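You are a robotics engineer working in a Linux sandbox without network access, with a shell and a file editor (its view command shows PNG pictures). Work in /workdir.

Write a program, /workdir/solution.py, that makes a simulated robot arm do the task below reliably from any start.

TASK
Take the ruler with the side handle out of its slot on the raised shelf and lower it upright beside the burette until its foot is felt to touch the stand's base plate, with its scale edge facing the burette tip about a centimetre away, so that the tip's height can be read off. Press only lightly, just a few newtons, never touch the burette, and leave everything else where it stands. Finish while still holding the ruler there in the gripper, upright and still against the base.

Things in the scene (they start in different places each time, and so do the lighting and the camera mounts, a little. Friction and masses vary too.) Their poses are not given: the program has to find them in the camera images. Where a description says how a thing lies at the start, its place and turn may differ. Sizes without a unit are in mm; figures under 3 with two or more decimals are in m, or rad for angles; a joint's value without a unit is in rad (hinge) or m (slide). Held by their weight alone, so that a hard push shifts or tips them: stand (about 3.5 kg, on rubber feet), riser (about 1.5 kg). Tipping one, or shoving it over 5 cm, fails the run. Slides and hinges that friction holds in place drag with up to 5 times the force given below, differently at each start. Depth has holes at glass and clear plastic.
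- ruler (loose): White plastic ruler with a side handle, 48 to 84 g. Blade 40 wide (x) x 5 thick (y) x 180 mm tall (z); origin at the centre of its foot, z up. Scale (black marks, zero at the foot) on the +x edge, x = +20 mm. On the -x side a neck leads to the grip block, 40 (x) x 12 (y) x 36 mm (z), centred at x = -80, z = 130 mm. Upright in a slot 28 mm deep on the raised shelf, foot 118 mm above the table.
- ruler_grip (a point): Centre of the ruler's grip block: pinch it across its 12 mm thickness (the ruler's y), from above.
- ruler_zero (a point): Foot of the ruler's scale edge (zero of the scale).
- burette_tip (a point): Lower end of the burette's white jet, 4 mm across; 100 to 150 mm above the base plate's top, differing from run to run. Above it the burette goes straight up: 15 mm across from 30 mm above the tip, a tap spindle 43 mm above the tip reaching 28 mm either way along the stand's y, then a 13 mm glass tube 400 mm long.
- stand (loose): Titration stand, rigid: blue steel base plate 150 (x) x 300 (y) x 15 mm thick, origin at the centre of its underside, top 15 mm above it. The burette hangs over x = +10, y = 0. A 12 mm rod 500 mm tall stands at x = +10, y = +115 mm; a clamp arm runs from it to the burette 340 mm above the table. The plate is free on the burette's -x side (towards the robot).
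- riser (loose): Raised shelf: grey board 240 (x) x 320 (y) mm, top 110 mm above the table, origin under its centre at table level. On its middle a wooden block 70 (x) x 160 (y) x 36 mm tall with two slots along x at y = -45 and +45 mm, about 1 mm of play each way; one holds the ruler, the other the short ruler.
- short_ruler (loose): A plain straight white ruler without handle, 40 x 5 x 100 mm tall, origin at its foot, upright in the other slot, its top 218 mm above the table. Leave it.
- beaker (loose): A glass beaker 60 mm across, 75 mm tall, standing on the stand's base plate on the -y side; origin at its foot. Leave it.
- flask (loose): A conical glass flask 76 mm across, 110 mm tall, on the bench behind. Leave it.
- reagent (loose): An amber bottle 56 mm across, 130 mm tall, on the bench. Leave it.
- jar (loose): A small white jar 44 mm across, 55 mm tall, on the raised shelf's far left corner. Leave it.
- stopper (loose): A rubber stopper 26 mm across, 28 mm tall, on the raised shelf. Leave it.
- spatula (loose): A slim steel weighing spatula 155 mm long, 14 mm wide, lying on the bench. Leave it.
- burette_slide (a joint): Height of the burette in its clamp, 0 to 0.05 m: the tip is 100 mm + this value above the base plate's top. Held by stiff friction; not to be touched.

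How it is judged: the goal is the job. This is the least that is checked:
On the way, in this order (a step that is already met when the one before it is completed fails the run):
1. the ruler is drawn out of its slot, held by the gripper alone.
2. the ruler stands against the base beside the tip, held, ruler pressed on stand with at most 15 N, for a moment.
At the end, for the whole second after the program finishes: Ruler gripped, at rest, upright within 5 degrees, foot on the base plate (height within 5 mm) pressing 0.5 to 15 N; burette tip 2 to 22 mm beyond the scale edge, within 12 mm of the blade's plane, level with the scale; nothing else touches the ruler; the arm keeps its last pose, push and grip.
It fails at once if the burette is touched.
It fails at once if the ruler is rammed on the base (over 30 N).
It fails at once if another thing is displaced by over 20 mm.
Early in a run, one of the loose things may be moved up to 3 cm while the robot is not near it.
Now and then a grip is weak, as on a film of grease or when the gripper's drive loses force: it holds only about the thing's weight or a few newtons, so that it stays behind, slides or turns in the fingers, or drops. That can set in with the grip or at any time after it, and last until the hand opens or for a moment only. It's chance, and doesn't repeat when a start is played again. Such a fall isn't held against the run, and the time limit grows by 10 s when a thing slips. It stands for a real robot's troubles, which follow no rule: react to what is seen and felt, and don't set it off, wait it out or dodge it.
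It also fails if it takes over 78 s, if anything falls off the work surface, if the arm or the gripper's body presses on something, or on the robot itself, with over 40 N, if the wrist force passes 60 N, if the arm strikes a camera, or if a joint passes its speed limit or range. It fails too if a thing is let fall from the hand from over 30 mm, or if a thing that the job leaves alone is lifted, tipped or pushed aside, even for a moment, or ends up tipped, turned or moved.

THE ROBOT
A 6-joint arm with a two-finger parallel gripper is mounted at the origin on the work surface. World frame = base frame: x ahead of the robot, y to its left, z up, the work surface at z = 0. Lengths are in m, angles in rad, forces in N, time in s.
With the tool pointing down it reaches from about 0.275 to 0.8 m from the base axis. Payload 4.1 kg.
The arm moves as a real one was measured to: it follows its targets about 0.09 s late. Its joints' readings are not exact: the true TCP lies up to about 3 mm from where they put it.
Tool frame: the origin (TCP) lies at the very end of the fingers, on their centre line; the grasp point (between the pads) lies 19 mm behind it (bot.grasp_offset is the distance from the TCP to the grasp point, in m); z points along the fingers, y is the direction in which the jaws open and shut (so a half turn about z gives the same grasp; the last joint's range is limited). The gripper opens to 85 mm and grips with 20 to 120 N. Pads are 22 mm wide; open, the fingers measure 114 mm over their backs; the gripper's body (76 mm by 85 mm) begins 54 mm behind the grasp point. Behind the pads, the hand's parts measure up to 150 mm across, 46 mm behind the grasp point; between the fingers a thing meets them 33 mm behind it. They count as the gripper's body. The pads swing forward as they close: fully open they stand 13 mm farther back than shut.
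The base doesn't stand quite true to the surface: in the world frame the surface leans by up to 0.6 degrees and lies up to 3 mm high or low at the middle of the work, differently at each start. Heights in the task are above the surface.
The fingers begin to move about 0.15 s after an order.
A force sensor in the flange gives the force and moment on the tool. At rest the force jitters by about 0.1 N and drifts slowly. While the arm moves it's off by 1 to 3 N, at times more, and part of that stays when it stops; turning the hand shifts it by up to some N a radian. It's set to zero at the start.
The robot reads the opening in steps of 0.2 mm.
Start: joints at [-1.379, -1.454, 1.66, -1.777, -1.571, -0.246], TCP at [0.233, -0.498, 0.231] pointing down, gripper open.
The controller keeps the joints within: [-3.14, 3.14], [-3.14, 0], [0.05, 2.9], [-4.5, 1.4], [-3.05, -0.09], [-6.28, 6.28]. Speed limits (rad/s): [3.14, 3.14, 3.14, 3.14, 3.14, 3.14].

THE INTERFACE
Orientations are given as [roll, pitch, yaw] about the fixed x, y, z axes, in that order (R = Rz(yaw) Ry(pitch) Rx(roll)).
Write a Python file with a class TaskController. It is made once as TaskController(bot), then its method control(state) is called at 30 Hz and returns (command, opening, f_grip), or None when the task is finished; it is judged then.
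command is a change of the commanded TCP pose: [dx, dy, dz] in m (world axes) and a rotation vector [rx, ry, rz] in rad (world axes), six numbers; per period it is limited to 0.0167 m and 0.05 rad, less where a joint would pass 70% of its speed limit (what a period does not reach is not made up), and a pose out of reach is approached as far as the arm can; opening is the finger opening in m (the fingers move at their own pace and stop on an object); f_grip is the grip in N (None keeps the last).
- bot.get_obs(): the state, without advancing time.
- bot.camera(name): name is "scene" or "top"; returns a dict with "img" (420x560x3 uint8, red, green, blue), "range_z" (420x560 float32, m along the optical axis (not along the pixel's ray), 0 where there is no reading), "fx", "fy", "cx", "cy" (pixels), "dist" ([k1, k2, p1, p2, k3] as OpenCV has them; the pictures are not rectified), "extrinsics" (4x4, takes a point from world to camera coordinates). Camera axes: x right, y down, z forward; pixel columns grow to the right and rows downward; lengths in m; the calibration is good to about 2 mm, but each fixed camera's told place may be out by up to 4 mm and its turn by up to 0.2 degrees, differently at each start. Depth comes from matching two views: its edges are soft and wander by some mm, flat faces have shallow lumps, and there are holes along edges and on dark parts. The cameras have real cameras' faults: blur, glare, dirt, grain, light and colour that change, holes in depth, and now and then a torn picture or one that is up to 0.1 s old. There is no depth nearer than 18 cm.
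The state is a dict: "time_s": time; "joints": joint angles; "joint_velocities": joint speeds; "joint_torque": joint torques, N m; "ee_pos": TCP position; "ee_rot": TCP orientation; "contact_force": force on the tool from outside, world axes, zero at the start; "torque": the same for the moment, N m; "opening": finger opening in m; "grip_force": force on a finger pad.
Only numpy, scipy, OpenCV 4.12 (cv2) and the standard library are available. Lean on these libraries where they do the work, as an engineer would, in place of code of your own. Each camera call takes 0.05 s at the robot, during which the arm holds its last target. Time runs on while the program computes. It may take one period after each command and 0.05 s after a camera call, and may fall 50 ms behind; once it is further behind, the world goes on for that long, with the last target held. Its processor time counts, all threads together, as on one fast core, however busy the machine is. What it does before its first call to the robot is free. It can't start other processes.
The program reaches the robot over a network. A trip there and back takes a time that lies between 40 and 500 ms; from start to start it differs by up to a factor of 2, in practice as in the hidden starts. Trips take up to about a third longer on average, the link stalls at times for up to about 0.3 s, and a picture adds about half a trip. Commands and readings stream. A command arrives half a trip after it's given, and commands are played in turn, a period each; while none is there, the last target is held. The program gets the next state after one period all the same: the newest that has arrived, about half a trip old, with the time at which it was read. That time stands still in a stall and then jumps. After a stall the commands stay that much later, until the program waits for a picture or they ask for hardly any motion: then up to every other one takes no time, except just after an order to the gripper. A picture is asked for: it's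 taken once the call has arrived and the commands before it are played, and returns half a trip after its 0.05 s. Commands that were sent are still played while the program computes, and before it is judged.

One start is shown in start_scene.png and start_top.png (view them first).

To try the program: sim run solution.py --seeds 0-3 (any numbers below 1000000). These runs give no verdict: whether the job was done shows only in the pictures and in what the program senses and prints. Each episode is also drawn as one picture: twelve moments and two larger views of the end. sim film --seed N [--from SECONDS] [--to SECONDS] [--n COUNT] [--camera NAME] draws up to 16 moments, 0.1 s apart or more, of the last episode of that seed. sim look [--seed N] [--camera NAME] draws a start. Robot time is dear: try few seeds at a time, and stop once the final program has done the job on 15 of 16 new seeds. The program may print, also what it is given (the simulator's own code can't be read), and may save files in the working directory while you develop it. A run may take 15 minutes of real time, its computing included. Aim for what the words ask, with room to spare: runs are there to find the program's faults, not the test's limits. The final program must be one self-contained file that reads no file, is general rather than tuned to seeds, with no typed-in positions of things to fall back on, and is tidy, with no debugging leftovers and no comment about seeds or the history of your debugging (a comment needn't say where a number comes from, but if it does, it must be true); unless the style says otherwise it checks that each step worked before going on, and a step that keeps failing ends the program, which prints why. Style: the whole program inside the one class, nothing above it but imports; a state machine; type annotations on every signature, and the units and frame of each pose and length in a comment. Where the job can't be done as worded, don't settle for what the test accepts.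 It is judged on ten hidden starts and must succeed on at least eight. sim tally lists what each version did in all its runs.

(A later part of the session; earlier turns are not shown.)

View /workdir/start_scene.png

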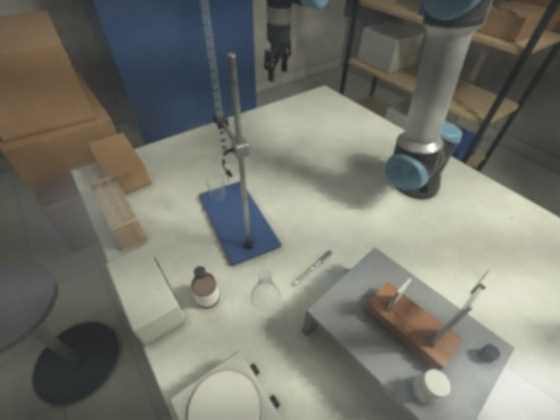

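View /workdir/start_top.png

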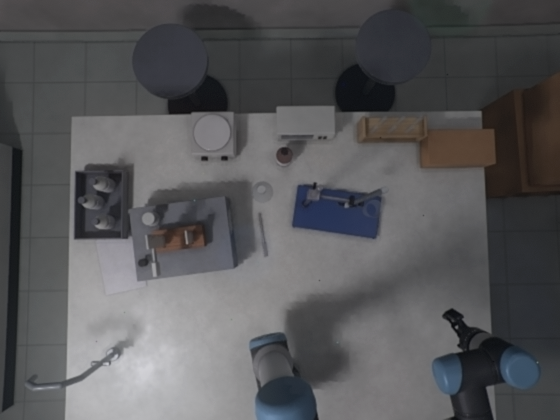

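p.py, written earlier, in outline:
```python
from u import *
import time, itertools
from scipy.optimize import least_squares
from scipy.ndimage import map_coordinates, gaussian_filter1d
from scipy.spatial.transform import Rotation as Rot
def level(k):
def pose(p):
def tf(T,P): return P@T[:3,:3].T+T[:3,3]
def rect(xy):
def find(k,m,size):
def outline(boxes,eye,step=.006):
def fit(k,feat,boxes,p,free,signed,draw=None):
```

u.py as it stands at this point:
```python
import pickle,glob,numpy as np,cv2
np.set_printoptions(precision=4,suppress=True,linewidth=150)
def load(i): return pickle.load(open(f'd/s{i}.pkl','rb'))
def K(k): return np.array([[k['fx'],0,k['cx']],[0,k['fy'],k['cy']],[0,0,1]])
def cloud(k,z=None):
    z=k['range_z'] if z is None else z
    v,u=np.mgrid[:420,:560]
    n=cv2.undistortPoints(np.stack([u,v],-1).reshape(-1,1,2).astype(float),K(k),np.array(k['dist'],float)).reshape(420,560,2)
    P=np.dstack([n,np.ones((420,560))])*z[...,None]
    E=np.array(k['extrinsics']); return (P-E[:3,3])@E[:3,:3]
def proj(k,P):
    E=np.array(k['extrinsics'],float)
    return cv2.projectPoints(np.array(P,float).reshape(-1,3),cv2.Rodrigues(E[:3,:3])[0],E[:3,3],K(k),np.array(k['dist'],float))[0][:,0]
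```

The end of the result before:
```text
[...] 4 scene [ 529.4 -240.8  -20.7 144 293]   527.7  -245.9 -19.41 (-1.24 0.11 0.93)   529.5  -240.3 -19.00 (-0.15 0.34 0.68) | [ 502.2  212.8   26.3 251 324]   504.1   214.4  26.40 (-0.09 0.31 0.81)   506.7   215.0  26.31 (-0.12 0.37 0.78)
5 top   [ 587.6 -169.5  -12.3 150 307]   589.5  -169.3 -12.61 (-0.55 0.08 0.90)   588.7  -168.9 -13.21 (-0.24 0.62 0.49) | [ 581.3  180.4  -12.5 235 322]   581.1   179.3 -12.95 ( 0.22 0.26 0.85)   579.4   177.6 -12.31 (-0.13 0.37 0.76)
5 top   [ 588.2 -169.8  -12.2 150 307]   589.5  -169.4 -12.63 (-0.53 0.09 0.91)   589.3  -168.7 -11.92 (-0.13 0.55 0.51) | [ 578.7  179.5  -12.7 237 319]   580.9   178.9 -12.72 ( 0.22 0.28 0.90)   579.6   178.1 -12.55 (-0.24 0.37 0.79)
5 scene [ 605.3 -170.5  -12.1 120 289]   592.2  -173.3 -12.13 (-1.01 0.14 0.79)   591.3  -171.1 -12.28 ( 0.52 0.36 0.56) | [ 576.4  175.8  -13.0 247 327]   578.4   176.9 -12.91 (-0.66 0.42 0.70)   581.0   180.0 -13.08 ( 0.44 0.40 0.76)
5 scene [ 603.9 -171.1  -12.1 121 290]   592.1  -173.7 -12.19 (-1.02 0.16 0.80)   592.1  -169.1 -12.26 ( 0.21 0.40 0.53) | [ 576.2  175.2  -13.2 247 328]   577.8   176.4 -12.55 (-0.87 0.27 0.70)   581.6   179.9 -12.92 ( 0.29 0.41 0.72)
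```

```bash
cd /workdir; cat > x1.py <<'E'
import sys; sys.path.insert(0,'/workdir')
from p import *
import pickle
def hf(k,lo,hi):
    h=k['P'][...,2].astype(np.float32);v=(k['range_z']>0).astype(np.float32);f=np.clip((h-lo)/(hi-lo),0,1)*v
    g=cv2.GaussianBlur(f,(0,0),1)/(cv2.GaussianBlur(v,(0,0),1)+1e-6)
    return np.where(v>0,f,g).astype(np.float32)
def down(y): return Rot.from_euler('xyz',[np.pi,0,y])
class TaskController:
    def __init__(s,bot): s.bot=bot;s.g=s.main();s.log=[];s.pics=[];s.op=.05;s.f=20;s.tag='start'
    def control(s,st):
        s.st=st
        if not s.log: s.p=np.array(st['ee_pos']);s.R=Rot.from_euler('xyz',st['ee_rot'])
        s.log.append(dict(st,cmd=s.p.copy(),tag=s.tag))
        try: c=next(s.g)
        except StopIteration:
            pickle.dump((s.log,s.pics),open('/workdir/d/x_%.3f.pkl'%s.id,'wb'));return None
        return c,s.op,s.f
    def go(s,p,R):
        c=np.r_[p-s.p,(R*s.R.inv()).as_rotvec()];s.p=np.array(p);s.R=R;return c
    def wait(s,t):
        for _ in range(int(t*30)): yield np.zeros(6)
    def move(s,p,R=None,v=.2,polar=False):
        R=s.R if R is None else R;p0=s.p.copy();R0=s.R;rv=(R*R0.inv()).as_rotvec()
        f=(lambda p:np.array([np.hypot(*p[:2]),np.arctan2(p[1],p[0]),p[2]])) if polar else (lambda p:p)
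        g=(lambda q:np.array([q[0]*np.cos(q[1]),q[0]*np.sin(q[1]),q[2]])) if polar else (lambda p:p)
        d=np.linalg.norm(p-p0);n=int(30*max(d/v,np.linalg.norm(rv)/.6,np.sqrt(d/.15)))+1
        for i in range(1,n+1):
            u=i/n;u=u**3*(10-15*u+6*u*u);yield s.go(g(f(p0)*(1-u)+f(p)*u),Rot.from_rotvec(rv*u)*R0)
    def snap(s):
        yield from s.wait(.4)
        d={c:s.bot.camera(c) for c in('scene','top')};s.pics.append(dict(d,st=s.bot.get_obs(),tag=s.tag));return d
    def main(s):
        d=yield from s.snap();S=[];Rr=[]
        s.id=d['top']['extrinsics'][0][3]
        for c in('top','scene'):
            k=level(d[c]);P=k['P'];im=k['img'].astype(np.float32);L=np.log(im+10)
            if c=='top':
                blue=(im[...,2]-im[...,0])/(im.sum(2)+1)
                s0=find(k,(blue>.13)&(abs(P[...,2]-.015)<.015),(.15,.3))
                r0=find(k,(P[...,2]>.095)&(P[...,2]<.16)&(k['range_z']>0),(.24,.32))
                Q=tf(np.linalg.inv(pose(r0[1])),P[k['range_z']>0]);Q=Q[(Q[:,2]>.235)&(Q[:,2]<.31)&(abs(Q[:,0])<.12)&(abs(Q[:,1])<.08)];side=np.sign(np.median(Q[:,1]))
            S.append(fit(k,L[...,2]-L[...,0],PL,s0[1],[0,1,5],True)[0])
            Rr+=[fit(k,L[...,0]-L[...,2],BL,r0[1],[0,1,5],True)[0],fit(k,hf(k,0,.11),BO,r0[1],[0,1,5],True)[0]]
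        print(s.id,np.array(S),np.array(Rr),side,sep='\n')
        S=np.mean(S,0);Rr=np.mean(Rr,0);s.pics[0].update(S=S,Rr=Rr,side=side)
        G=lambda x,z:tf(pose(Rr),np.array([-.08+x,side*.045,z]))
        H=lambda x,z:tf(pose(S),np.array([.01-.114+x,0,z]))
        arc=lambda p,z:np.r_[p[:2]/np.hypot(*p[:2])*.31,z]
        s.tag='swing';yield from s.move(arc(s.p,.36),down(-.8))
        yield from s.move(arc(G(0,0),.36),down(Rr[5]),polar=True)
        s.tag='hover';yield from s.move(G(0,.32));yield from s.snap()
        s.tag='desc';yield from s.move(G(0,.229));yield from s.snap()
        s.tag='close';s.op=0;yield from s.wait(2)
        s.tag='side';ey=pose(Rr)[:3,1];p0=s.p.copy()
        for y in(.002,-.002,0): yield from s.move(p0+ey*y,v=.004);yield from s.wait(.4)
        s.tag='firm';s.f=80;yield from s.wait(.7);yield from s.snap()
        s.tag='lift';yield from s.move(G(0,.27),v=.03);yield from s.move(G(0,.35));yield from s.snap()
        s.tag='carry';yield from s.move(arc(s.p,.35));yield from s.snap()
        yield from s.move(arc(H(-.05,0),.35),down(S[5]),polar=True)
        s.tag='off';yield from s.move(H(-.025,.16));yield from s.snap()
        yield from s.move(H(-.025,.138));yield from s.wait(.5)
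        s.tag='touch';f0=s.st['contact_force'][2]
        for i in range(300):
            if s.st['contact_force'][2]-f0>2: break
            yield s.go(s.p-[0,0,.0001],s.R)
        s.tag='held';yield from s.wait(1.5);yield from s.snap()
E
sim run x1.py --seeds 0-2; ls d pics
```

```text
seed 0: ran (36.13 s, 0.34 s of it while the program computed)
  peaks (forces smoothed over 0.04 s; joint_speed as a share of its limit): {'wrist_N': 12.07, 'joint_speed': 0.43}
  printed:
    -0.030532192265999115
    [[ 0.5378 -0.3369  0.      0.      0.     -0.3927]
     [ 0.5311 -0.3392  0.      0.      0.     -0.3925]]
    [[0.5549 0.2984 0.     0.     0.     0.0868]
     [0.5553 0.2944 0.     0.     0.     0.1157]
     [0.5453 0.2927 0.     0.     0.     0.1073]
     [0.5464 0.2933 0.     0.     0.     0.1095]]
    1.0
seed 1: ran (39.46 s, 0.35 s of it while the program computed)
  peaks (forces smoothed over 0.04 s; joint_speed as a share of its limit): {'wrist_N': 1.7, 'joint_speed': 0.47}
  printed:
    -0.011320560575824104
    [[ 0.4858 -0.216   0.      0.      0.      0.216 ]
     [ 0.4931 -0.2199  0.      0.      0.      0.2169]]
    [[0.5513 0.2016 0.     0.     0.     0.0048]
     [0.5467 0.1997 0.     0.     0.     0.0125]
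     [0.5544 0.1945 0.     0.     0.     0.0206]
     [0.5553 0.1947 0.     0.     0.     0.0149]]
    -1.0
seed 2: ran (35.13 s, 0.38 s of it while the program computed)
  peaks (forces smoothed over 0.04 s; joint_speed as a share of its limit): {'wrist_N': 11.49, 'joint_speed': 0.44}
  printed:
    -0.04452066834213118
    [[ 0.5242 -0.3641  0.      0.      0.     -0.3423]
     [ 0.5211 -0.3555  0.      0.      0.     -0.3375]]
    [[0.4988 0.2779 0.     0.     0.     0.1096]
     [0.5006 0.2745 0.     0.     0.     0.1049]
     [0.4943 0.2791 0.     0.     0.     0.1154]
     [0.4961 0.2788 0.     0.     0.     0.1176]]
    1.0
seed 0 drawn, picture: /workdir/pics/film_9_0.png
seed 1 drawn, picture: /workdir/pics/film_9_1.png
seed 2 drawn, picture: /workdir/pics/film_9_2.png
3 run
d:
s0.pkl
s1.pkl
s2.pkl
s3.pkl
s4.pkl
s5.pkl
x_-0.011.pkl
x_-0.031.pkl
x_-0.045.pkl

pics:
f0scene.png
f0top.png
f1scene.png
f1top.png
f2scene.png
f2top.png
f3scene.png
f3top.png
f4scene.png
f4top.png
f5scene.png
f5top.png
film_9_0.png
film_9_1.png
film_9_2.png
scene.png
top.png
```

View /workdir/pics/film_9_0.png

View /workdir/pics/film_9_1.png

```bash
cd /workdir; cat > pl.py <<'E'
import pickle,sys,numpy as np,cv2
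def plot(log,fn,t0=0,t1=99):
    log=[l for l in log if t0<=l['time_s']<=t1]
    t=np.array([l['time_s'] for l in log]);W=1800
    rows=[('F',np.array([l['contact_force'] for l in log])),('M',np.array([l['torque'] for l in log])),('open mm',np.array([[min(l['opening'],.02)*1e3] for l in log])),('grip',np.array([[l['grip_force']] for l in log])),('pos',np.array([l['ee_pos'] for l in log]))]
    H=[380,240,130,130,160];out=[];X=((t-t[0])/(t[-1]-t[0])*(W-70)+60)
    for (n,Y),h in zip(rows,H):
        im=np.full((h,W,3),255,np.uint8);lo,hi=Y.min(),Y.max()+1e-6;f=lambda y:(h-15-(y-lo)/(hi-lo)*(h-30))
        for y in np.linspace(lo,hi,5): cv2.line(im,(60,int(f(y))),(W,int(f(y))),(220,)*3);cv2.putText(im,'%.2f'%y,(0,int(f(y))),0,.45,0)
        for i,l in enumerate(log):
            if i==0 or l['tag']!=log[i-1]['tag']: cv2.line(im,(int(X[i]),0),(int(X[i]),h),(160,)*3);n=='F' and cv2.putText(im,'%s %.1f'%(l['tag'],t[i]),(int(X[i]),12+i%3*13),0,.45,0)
        for j in range(Y.shape[1]): cv2.polylines(im,[np.c_[X,f(Y[:,j])].astype(np.int32)],False,[(0,0,255),(0,160,0),(255,0,0)][j],1,cv2.LINE_AA)
        cv2.putText(im,n,(W-80,h-5),0,.5,0);out.append(im)
    cv2.imwrite(fn,np.vstack(out))
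if __name__=='__main__': plot(pickle.load(open(sys.argv[1],'rb'))[0],sys.argv[2],*map(float,sys.argv[3:]))
E
python3 pl.py d/x_-0.031.pkl pics/a.png; python3 pl.py d/x_-0.011.pkl pics/b.png;python3 pl.py d/x_-0.045.pkl pics/c.png
```

View /workdir/pics/a.png

View /workdir/pics/b.png

View /workdir/pics/c.png

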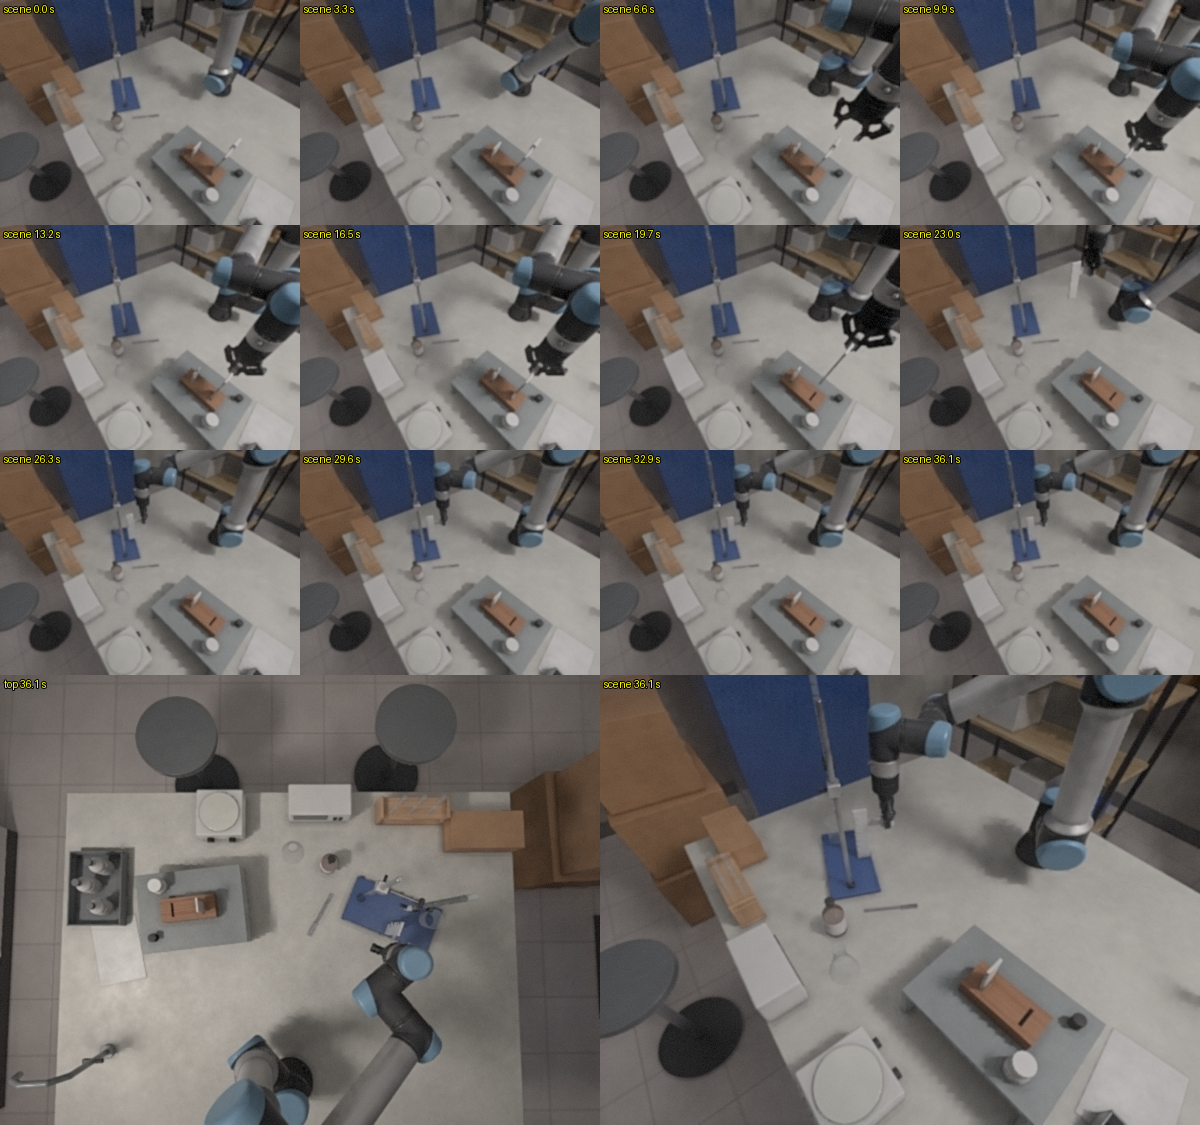

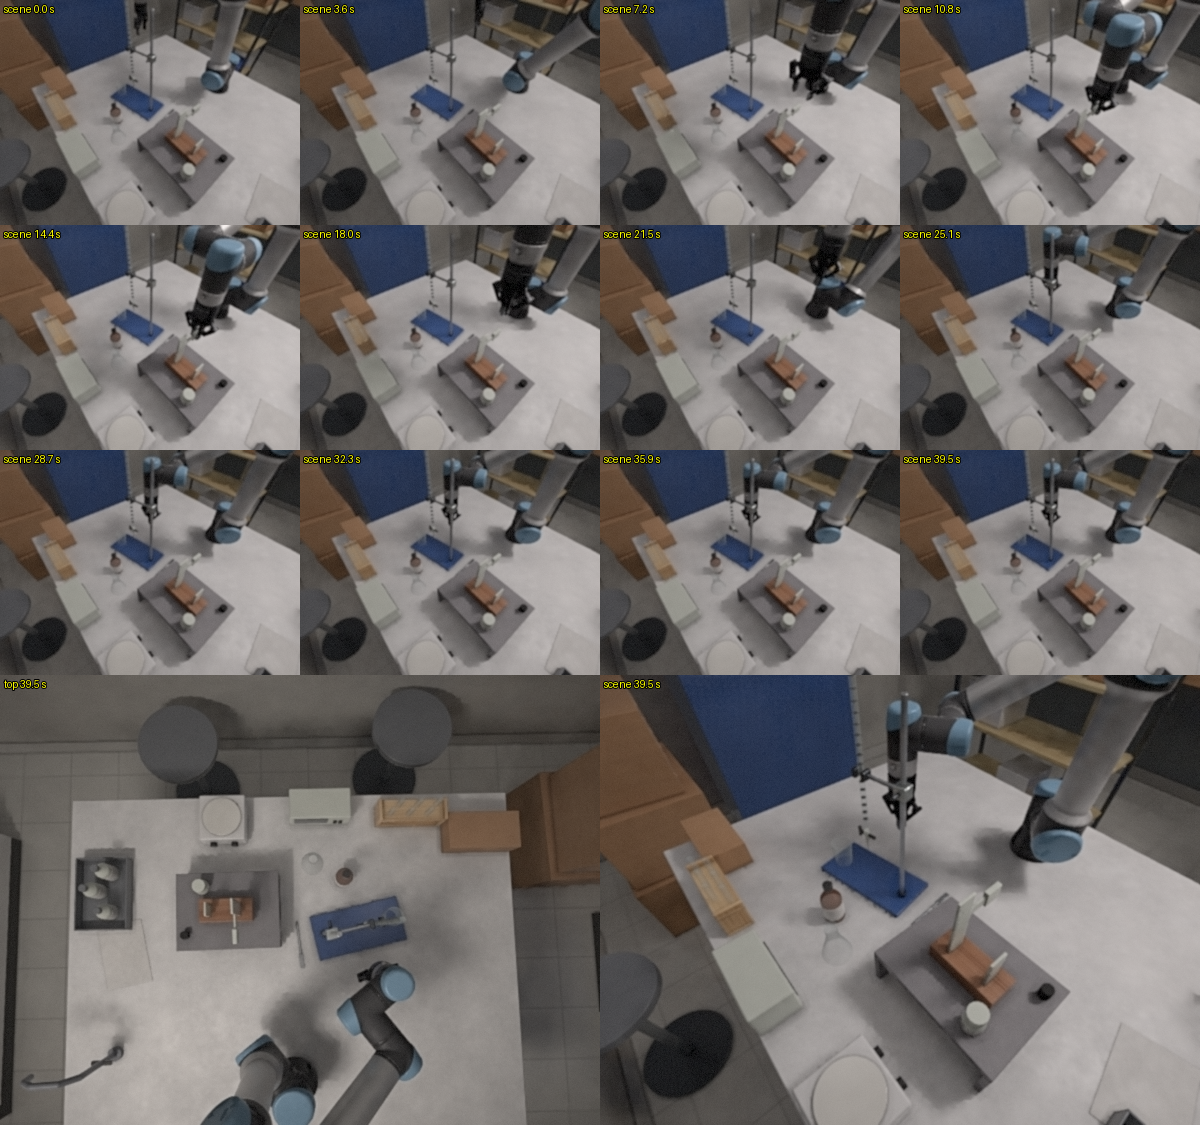

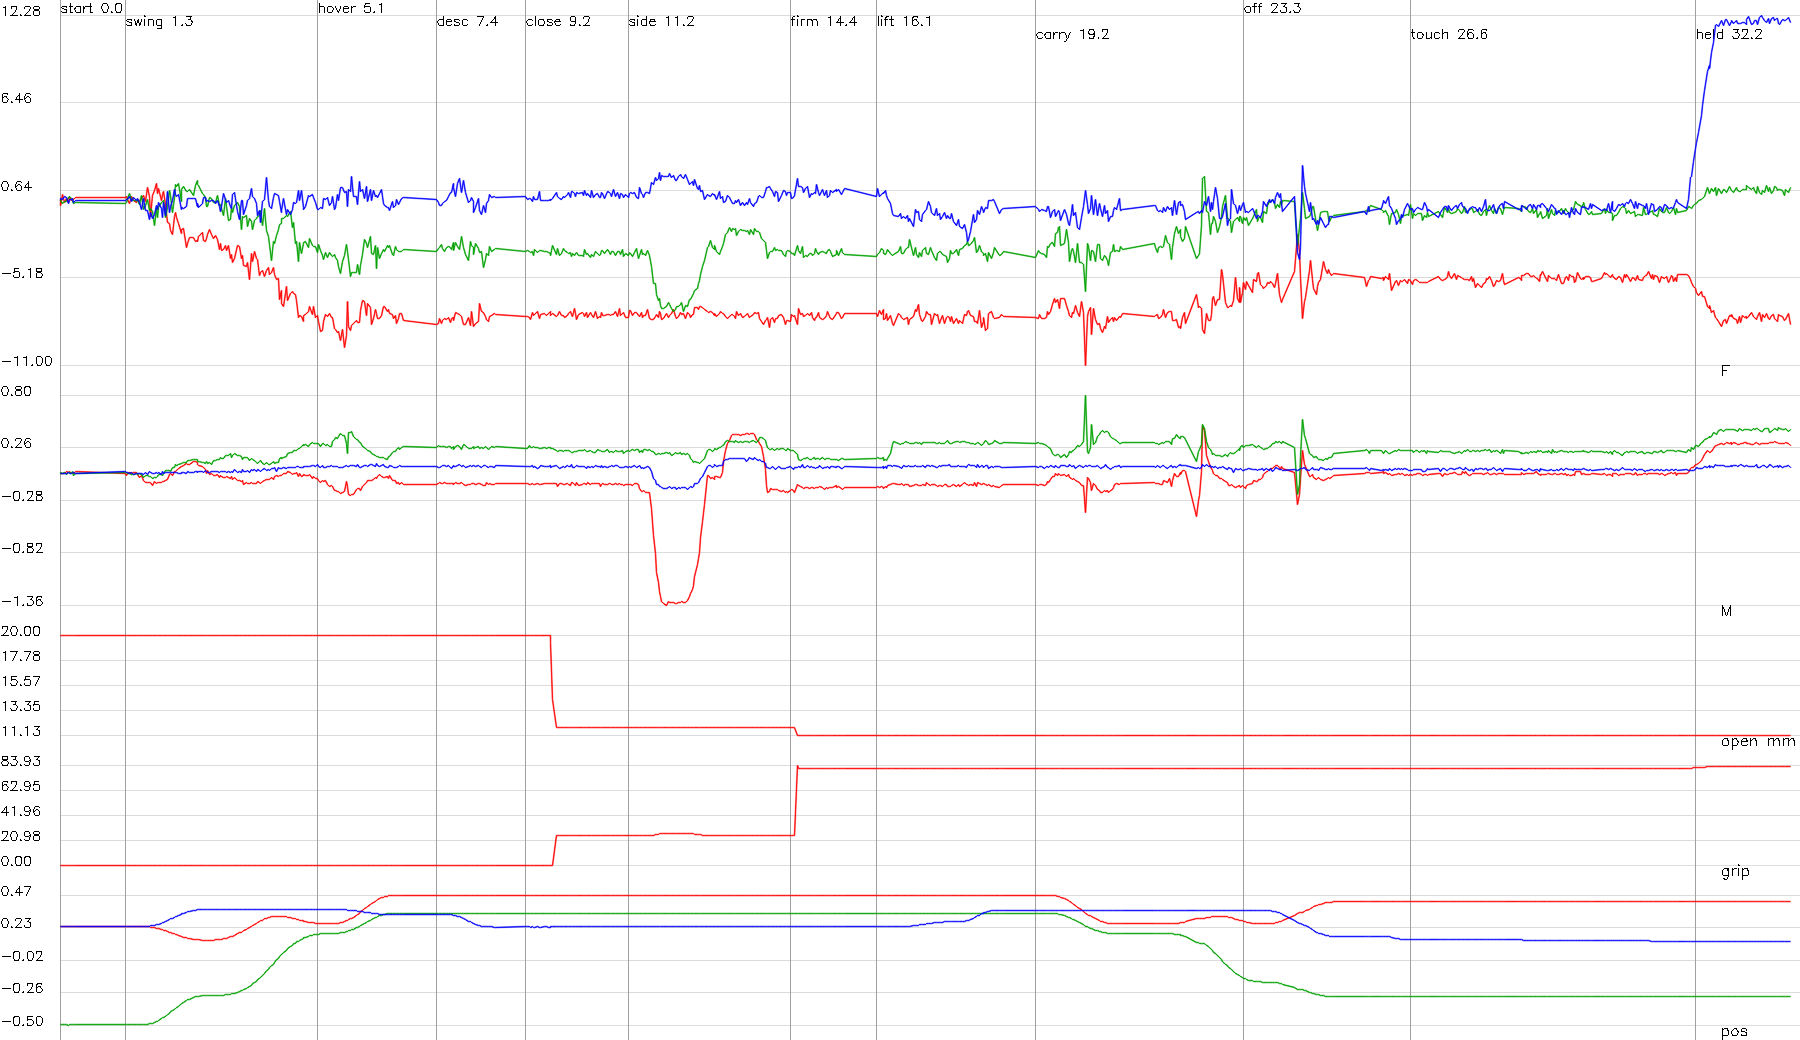

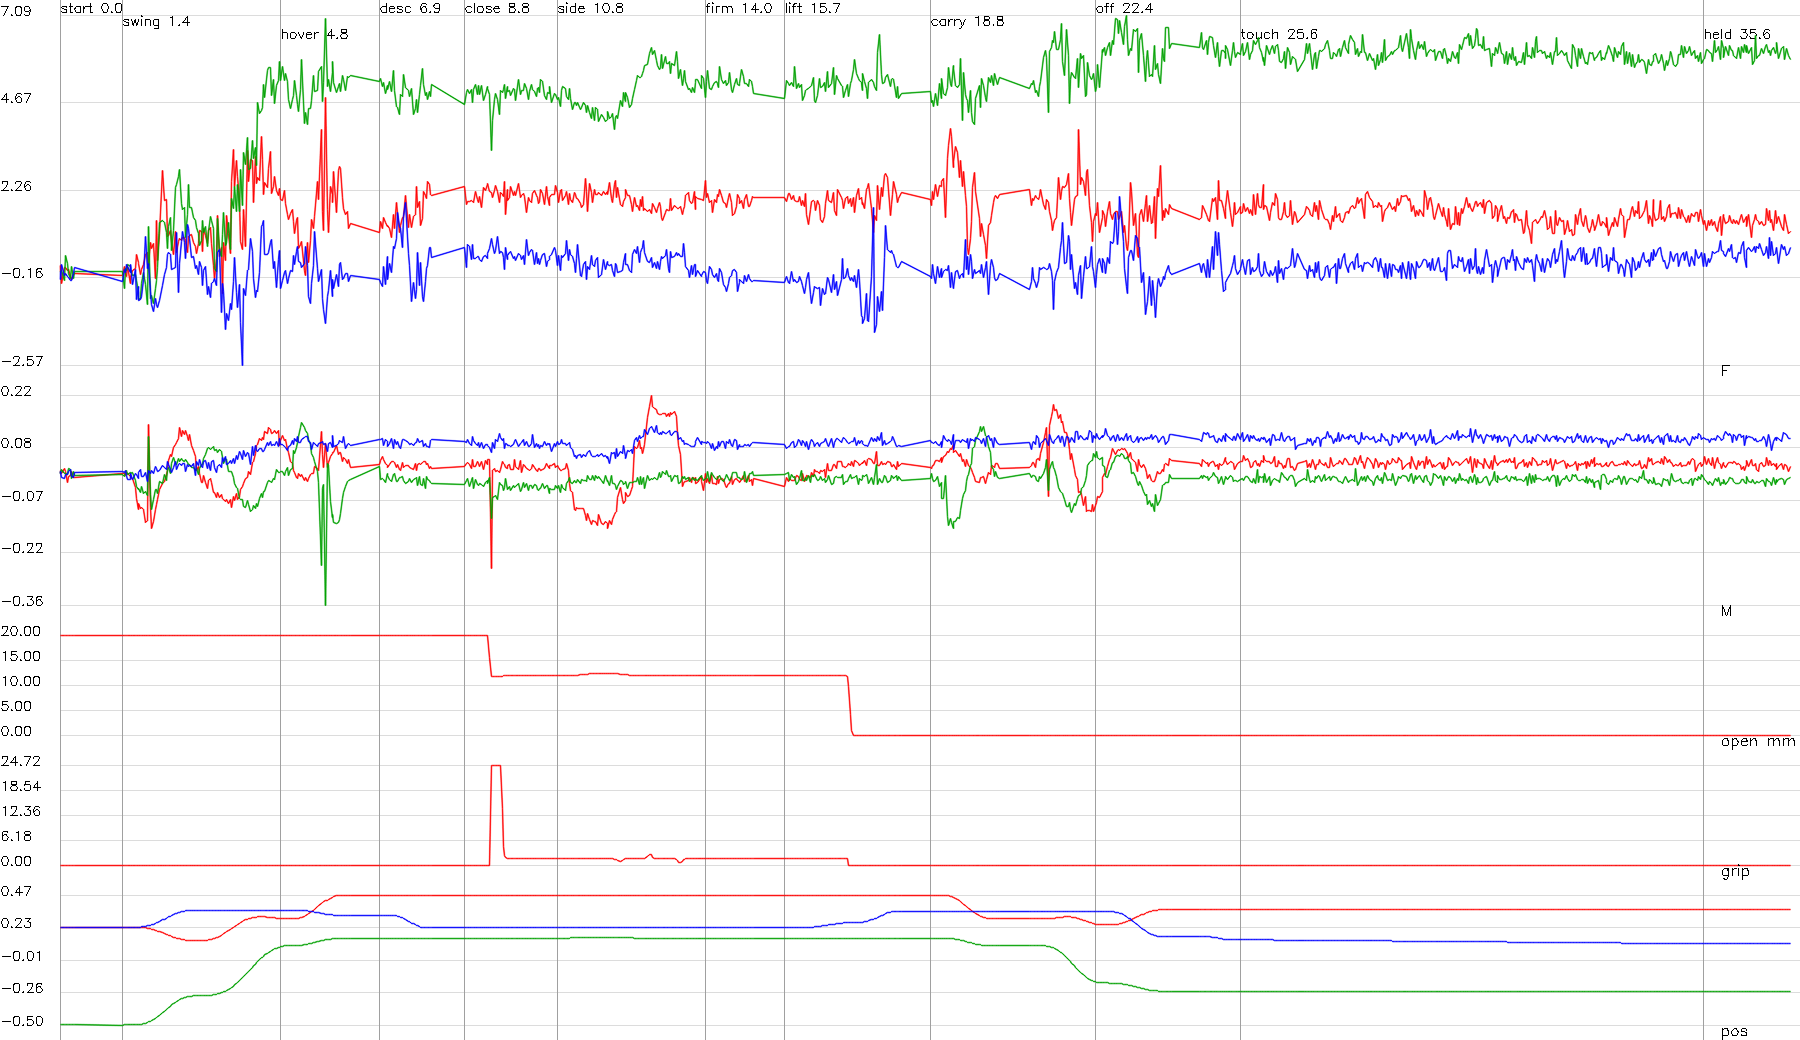

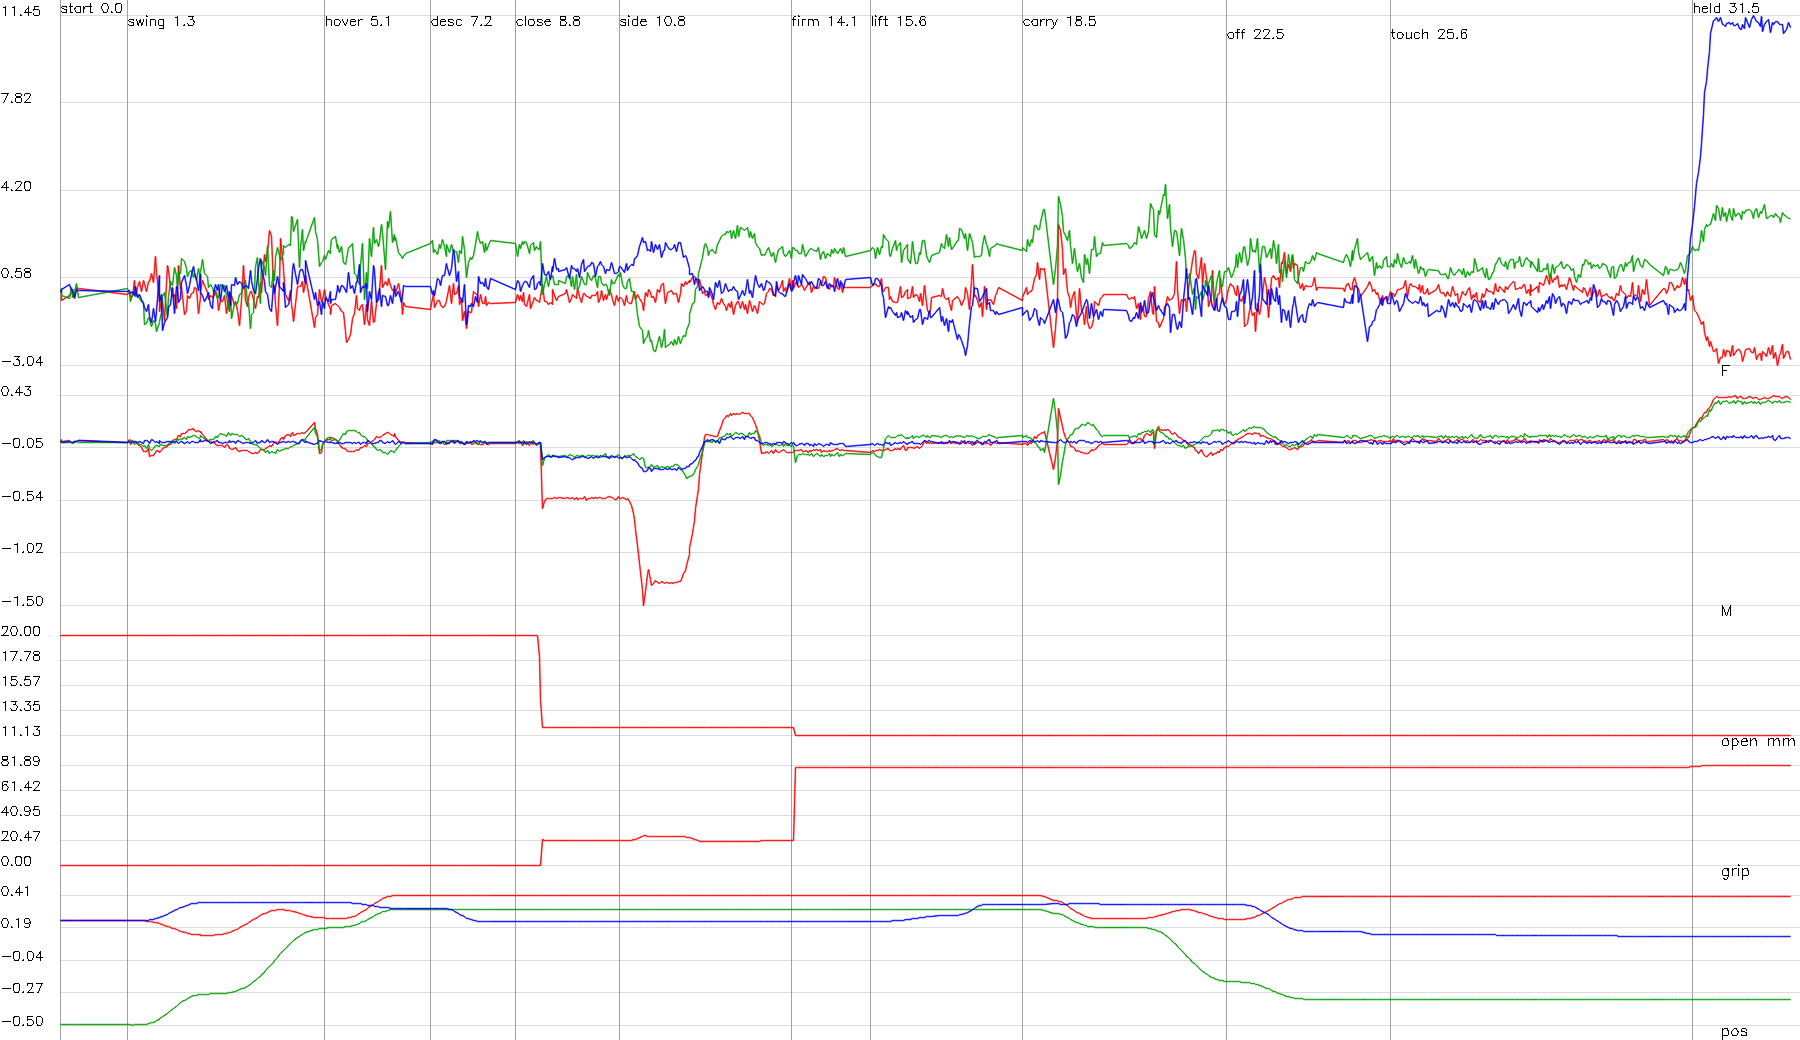

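```bash
cd /workdir; cat > v3.py <<'E'
from p import *
rows=[]
for f in('d/x_-0.031.pkl','d/x_-0.045.pkl'):
    log,pics=pickle.load(open(f,'rb'))
    for t in ('desc','carry','held'):
        l=[l for l in log if l['tag']==t][-1];print(t,(l['ee_pos']-l['cmd'])*1e3,l['ee_pos'],l['ee_rot'],l['joints'])
    a=[];b=[]
    for pc in pics:
      for c in ('scene','top'):
        if pc['tag'] not in(('firm','carry','off','held') if c=='scene' else ('held',)): continue
        k=pc[c];u,v=proj(k,pc['st']['ee_pos']+[.06,0,-.02])[0].astype(int)
        P=cloud(k);h=cv2.applyColorMap(np.clip(P[...,2]/0.4*255,0,255).astype(np.uint8),cv2.COLORMAP_TURBO); h[k['range_z']==0]=0
        for im,o in((k['img'][...,::-1],a),(h,b)):
            o.append(cv2.resize(cv2.getRectSubPix(np.ascontiguousarray(im),(131,131),(int(u),int(v))),None,fx=3,fy=3,interpolation=cv2.INTER_NEAREST))
    rows+=[np.hstack(a),np.hstack(b)]
cv2.imwrite('pics/a.png',np.vstack(rows))
E
python3 v3.py
```

View /workdir/pics/a.png

```text
desc [-0.0009 -0.0043 -0.0127] [0.4662 0.3311 0.229 ] [3.1416 0.0001 0.1048] [ 0.381  -1.4004  1.6045 -1.7748 -1.5708  0.2762]
carry [21.4875 34.837  -0.0918] [ 0.274  -0.1449  0.3499] [-3.1415  0.0003 -0.3397] [-0.9333 -2.0678  1.8446 -1.3473 -1.5709 -0.5936]
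held [ 0.3413 -0.3982  0.8421] [ 0.4156 -0.2891  0.122 ] [ 3.1405 -0.002  -0.3925] [-0.8756 -1.4649  1.972  -2.0803 -1.5708 -0.4831]
desc [-0.0052 -0.0077 -0.0081] [0.4129 0.3134 0.229 ] [3.1416 0.     0.1119] [ 0.3877 -1.5282  1.7473 -1.7899 -1.5708  0.2758]
carry [ 3.1888  3.9806 -0.0899] [ 0.2432 -0.1922  0.3499] [-3.1414  0.0003 -0.3347] [-1.1157 -2.0678  1.8446 -1.3473 -1.5709 -0.781 ]
held [ 0.2496 -0.3859  0.7775] [ 0.4013 -0.3172  0.1213] [ 3.1404 -0.0017 -0.3399] [-0.934  -1.4517  1.9592 -2.0803 -1.5708 -0.5942]
```

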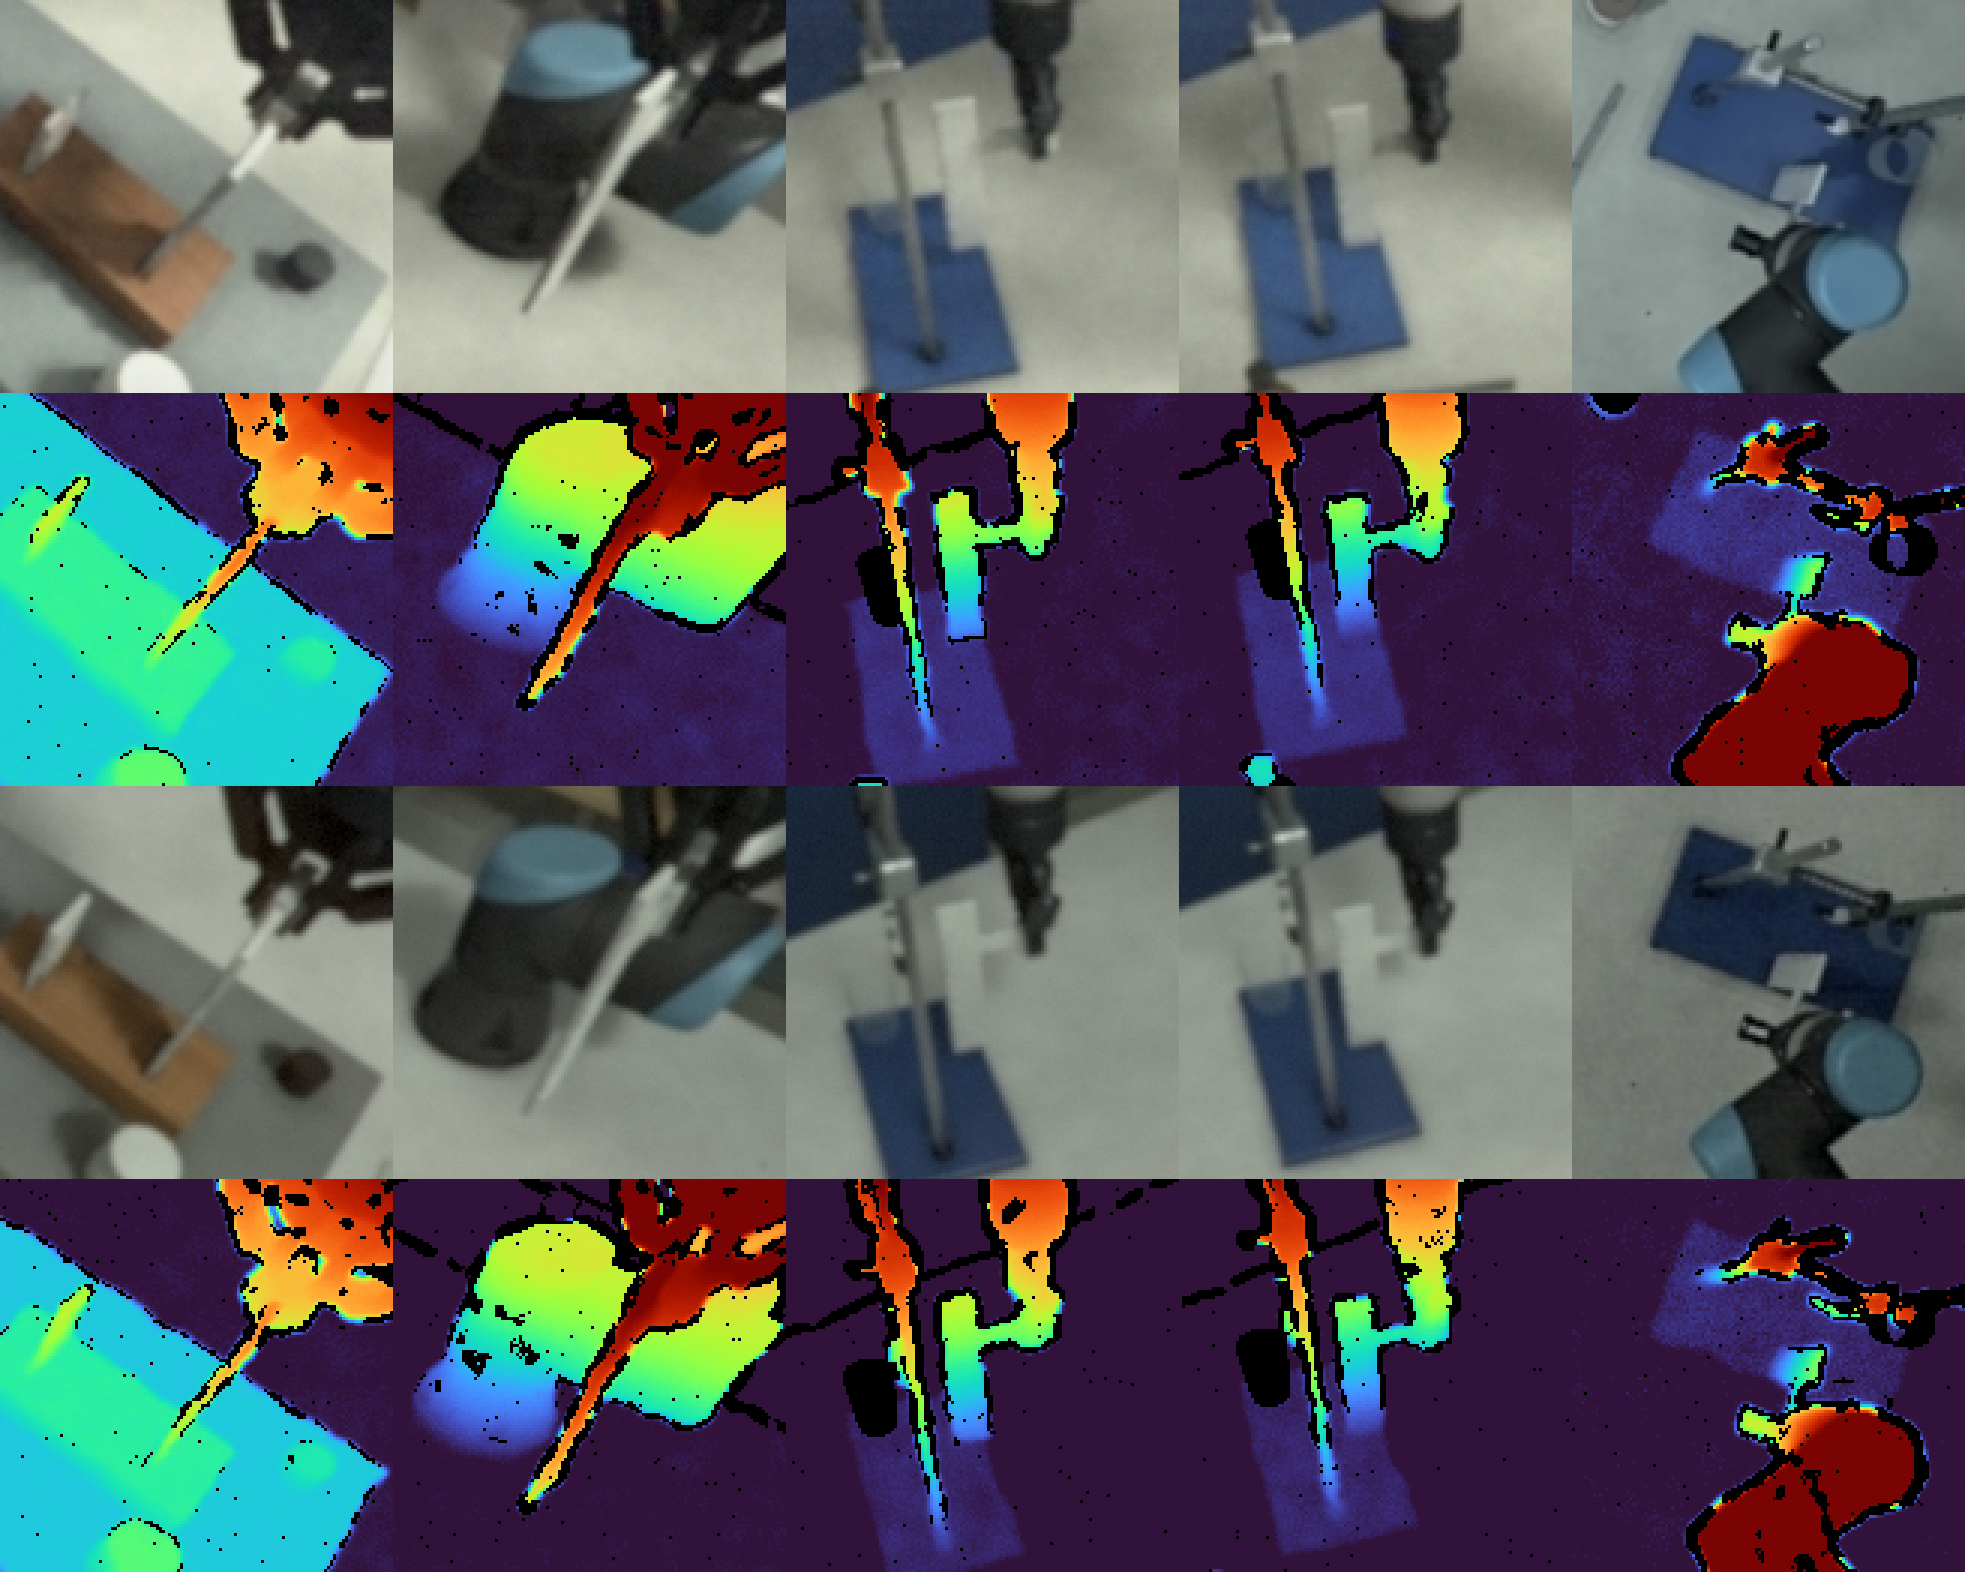

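```bash
cd /workdir; cat > a1.py <<'E'
from u import *
for f in('d/x_-0.031.pkl','d/x_-0.045.pkl','d/x_-0.011.pkl'):
    log,pics=pickle.load(open(f,'rb'))
    def av(tag,sl): 
        L=[l for l in log if l['tag']==tag][sl];return np.r_[np.mean([l['contact_force'] for l in L],0),np.mean([l['torque'] for l in L],0)]
    a=av('close',slice(0,12));L=[l for l in log if l['tag']=='lift']
    print('lift',av('lift',slice(33,48))-a, av('lift',slice(-5,None))-a)
    print([(round(l['time_s'],2),round(l['opening']*1e3,1),round(l['grip_force'],1)) for l in log if l['tag']=='close'][:32:1])
    for l in [l for l in log if l['tag'] in('touch','held')][-58:-25:3]: print(round(l['time_s'],2),l['cmd'][2].round(5),l['ee_pos'][2].round(5),l['contact_force'],l['torque'])
E
python3 a1.py
```

```text
lift [-0.209  -0.1993 -1.1836 -0.014   0.0513  0.004 ] [-0.0906  0.0198 -0.5523 -0.0166  0.0553 -0.0024]
[(9.17, 50.0, 0.0), (9.2, 50.0, 0.0), (9.23, 50.0, 0.0), (9.26, 50.0, 0.0), (9.29, 50.0, 0.0), (9.31, 50.0, 0.0), (9.34, 50.0, 0.0), (9.4, 50.0, 0.0), (9.44, 50.0, 0.0), (9.45, 49.6, 0.0), (9.45, 49.6, 0.0), (9.53, 39.3, 0.0), (9.57, 31.7, 0.0), (9.61, 26.7, 0.0), (9.64, 21.6, 0.0), (9.66, 19.3, 0.0), (9.66, 19.3, 0.0), (9.69, 14.3, 0.0), (9.78, 11.8, 24.8), (9.79, 11.8, 24.8), (9.82, 11.8, 24.8), (9.87, 11.8, 24.8), (9.9, 11.8, 24.8), (9.93, 11.8, 24.8), (9.97, 11.8, 24.8), (10.01, 11.8, 24.8), (10.03, 11.8, 24.8), (10.07, 11.8, 24.8), (10.09, 11.8, 24.8), (10.12, 11.8, 24.8), (10.15, 11.8, 24.8), (10.17, 11.8, 24.8)]
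32.13 0.1212 0.12268 [-5.777  -0.4165  2.515 ] [0.055  0.2473 0.0262]
32.19 0.1212 0.12259 [-6.2042 -0.2631  3.8325] [0.0939 0.28   0.0558]
32.32 0.1212 0.12241 [-6.455   0.0505  6.2585] [0.1551 0.3197 0.0474]
32.44 0.1212 0.12224 [-7.2138  0.3973  8.9455] [0.208  0.3748 0.0773]
32.53 0.1212 0.1221 [-7.4092  0.5076 10.4391] [0.2506 0.4147 0.0584]
32.59 0.1212 0.12206 [-7.883   0.2961 11.6221] [0.2798 0.3949 0.0759]
32.72 0.1212 0.12206 [-8.0123  0.6744 11.6002] [0.2969 0.4326 0.0782]
32.84 0.1212 0.12206 [-7.696   0.8646 11.5993] [0.3094 0.4495 0.0689]
32.92 0.1212 0.12205 [-7.8819  0.467  11.7004] [0.3136 0.4479 0.0776]
33.04 0.1212 0.12205 [-7.781   0.516  11.7494] [0.2983 0.4553 0.0748]
33.14 0.1212 0.12206 [-7.8168  0.6627 11.7639] [0.3138 0.4487 0.0727]
lift [-0.0291 -0.1886 -1.4359  0.0018  0.0526  0.006 ] [ 0.1654  0.0108 -1.1745 -0.0007  0.0472  0.0057]
[(8.78, 50.0, 0.0), (8.81, 50.0, 0.0), (8.86, 50.0, 0.0), (8.88, 50.0, 0.0), (8.91, 50.0, 0.0), (8.93, 50.0, 0.0), (8.96, 50.0, 0.0), (8.99, 50.0, 0.0), (9.04, 46.4, 0.0), (9.07, 41.8, 0.0), (9.12, 35.5, 0.0), (9.15, 30.5, 0.0), (9.18, 25.4, 0.0), (9.21, 21.6, 0.0), (9.23, 18.1, 0.0), (9.26, 14.3, 0.0), (9.29, 11.8, 20.9), (9.33, 11.8, 20.4), (9.37, 11.8, 20.3), (9.42, 11.8, 20.3), (9.45, 11.8, 20.3), (9.48, 11.8, 20.3), (9.5, 11.8, 20.3), (9.53, 11.8, 20.3), (9.57, 11.8, 20.3), (9.6, 11.8, 20.3), (9.62, 11.8, 20.3), (9.62, 11.8, 20.3), (9.62, 11.8, 20.3), (9.74, 11.8, 20.3), (9.77, 11.8, 20.3), (9.82, 11.8, 20.3)]
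31.43 0.1205 0.12183 [-0.3694  1.6264  2.1779] [ 0.0965  0.1121 -0.0062]
31.53 0.1205 0.12168 [-0.849   1.7329  4.4602] [0.1675 0.1447 0.0015]
31.63 0.1205 0.12155 [-1.3855  2.5208  6.142 ] [0.2152 0.2069 0.0093]
31.73 0.1205 0.12142 [-2.0145  2.7602  8.7008] [0.2713 0.2381 0.017 ]
31.81 0.1205 0.12131 [-2.0515  2.7725 10.6622] [0.3237 0.2812 0.0367]
31.93 0.1205 0.12128 [-2.3397  3.5747 11.3445] [0.4128 0.3523 0.0414]
32.03 0.1205 0.12128 [-2.7271  3.4711 11.0534] [0.4039 0.3708 0.0318]
32.12 0.1205 0.12128 [-2.4583  2.9046 11.0776] [0.404  0.3802 0.0453]
32.23 0.1205 0.12128 [-2.2546  2.9291 11.1226] [0.4136 0.3597 0.0423]
32.33 0.1205 0.12128 [-2.4059  3.2154 11.0979] [0.4015 0.3815 0.0372]
32.43 0.1205 0.12129 [-2.888   3.3322 11.0513] [0.397  0.3426 0.033 ]
lift [-0.0538  0.3061 -0.6302 -0.0005  0.0122  0.0053] [ 0.1683  0.0269 -0.2341 -0.0023  0.0119 -0.0057]
[(8.77, 50.0, 0.0), (8.8, 50.0, 0.0), (8.83, 50.0, 0.0), (8.87, 50.0, 0.0), (8.92, 50.0, 0.0), (8.94, 50.0, 0.0), (8.96, 50.0, 0.0), (8.99, 50.0, 0.0), (9.04, 50.0, 0.0), (9.07, 49.6, 0.0), (9.09, 46.4, 0.0), (9.12, 41.8, 0.0), (9.18, 34.2, 0.0), (9.22, 27.9, 0.0), (9.25, 22.9, 0.0), (9.27, 20.6, 0.0), (9.3, 15.5, 0.0), (9.34, 11.8, 24.7), (9.38, 11.8, 24.7), (9.4, 11.8, 24.7), (9.43, 11.8, 24.7), (9.47, 11.8, 24.7), (9.51, 11.8, 24.6), (9.55, 11.8, 24.6), (9.57, 11.8, 14.0), (9.61, 12.0, 4.5), (9.63, 12.0, 2.4), (9.66, 12.0, 1.9), (9.69, 12.0, 1.6), (9.7, 12.0, 1.6), (9.73, 12.0, 1.6), (9.77, 12.0, 1.6)]
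35.56 0.108 0.10906 [1.5437 5.7434 0.5347] [0.0238 0.002  0.0991]
35.66 0.108 0.10876 [1.1265 6.132  0.1456] [ 0.0289 -0.0174  0.098 ]
35.76 0.108 0.10845 [1.453  6.0217 0.4064] [ 0.0271 -0.0246  0.1023]
35.86 0.108 0.10815 [1.2399 6.046  0.5368] [ 0.0314 -0.0085  0.0946]
35.96 0.108 0.10801 [1.5359 5.8695 0.8533] [ 0.0292 -0.0289  0.1024]
36.03 0.108 0.10799 [1.5235 5.9046 0.5089] [ 0.0298 -0.0136  0.1063]
36.16 0.108 0.108 [1.5568 6.2474 0.5497] [ 0.0334 -0.0057  0.1162]
36.25 0.108 0.10799 [1.4461 5.9804 0.3721] [ 0.0375 -0.017   0.112 ]
36.36 0.108 0.10799 [1.2971 6.1846 0.5395] [ 0.0328 -0.0241  0.1115]
36.46 0.108 0.108 [1.3625 6.0468 0.838 ] [ 0.0238 -0.0135  0.1108]
36.53 0.108 0.10799 [1.2631 6.2362 0.6014] [ 0.0404 -0.005   0.1002]
```

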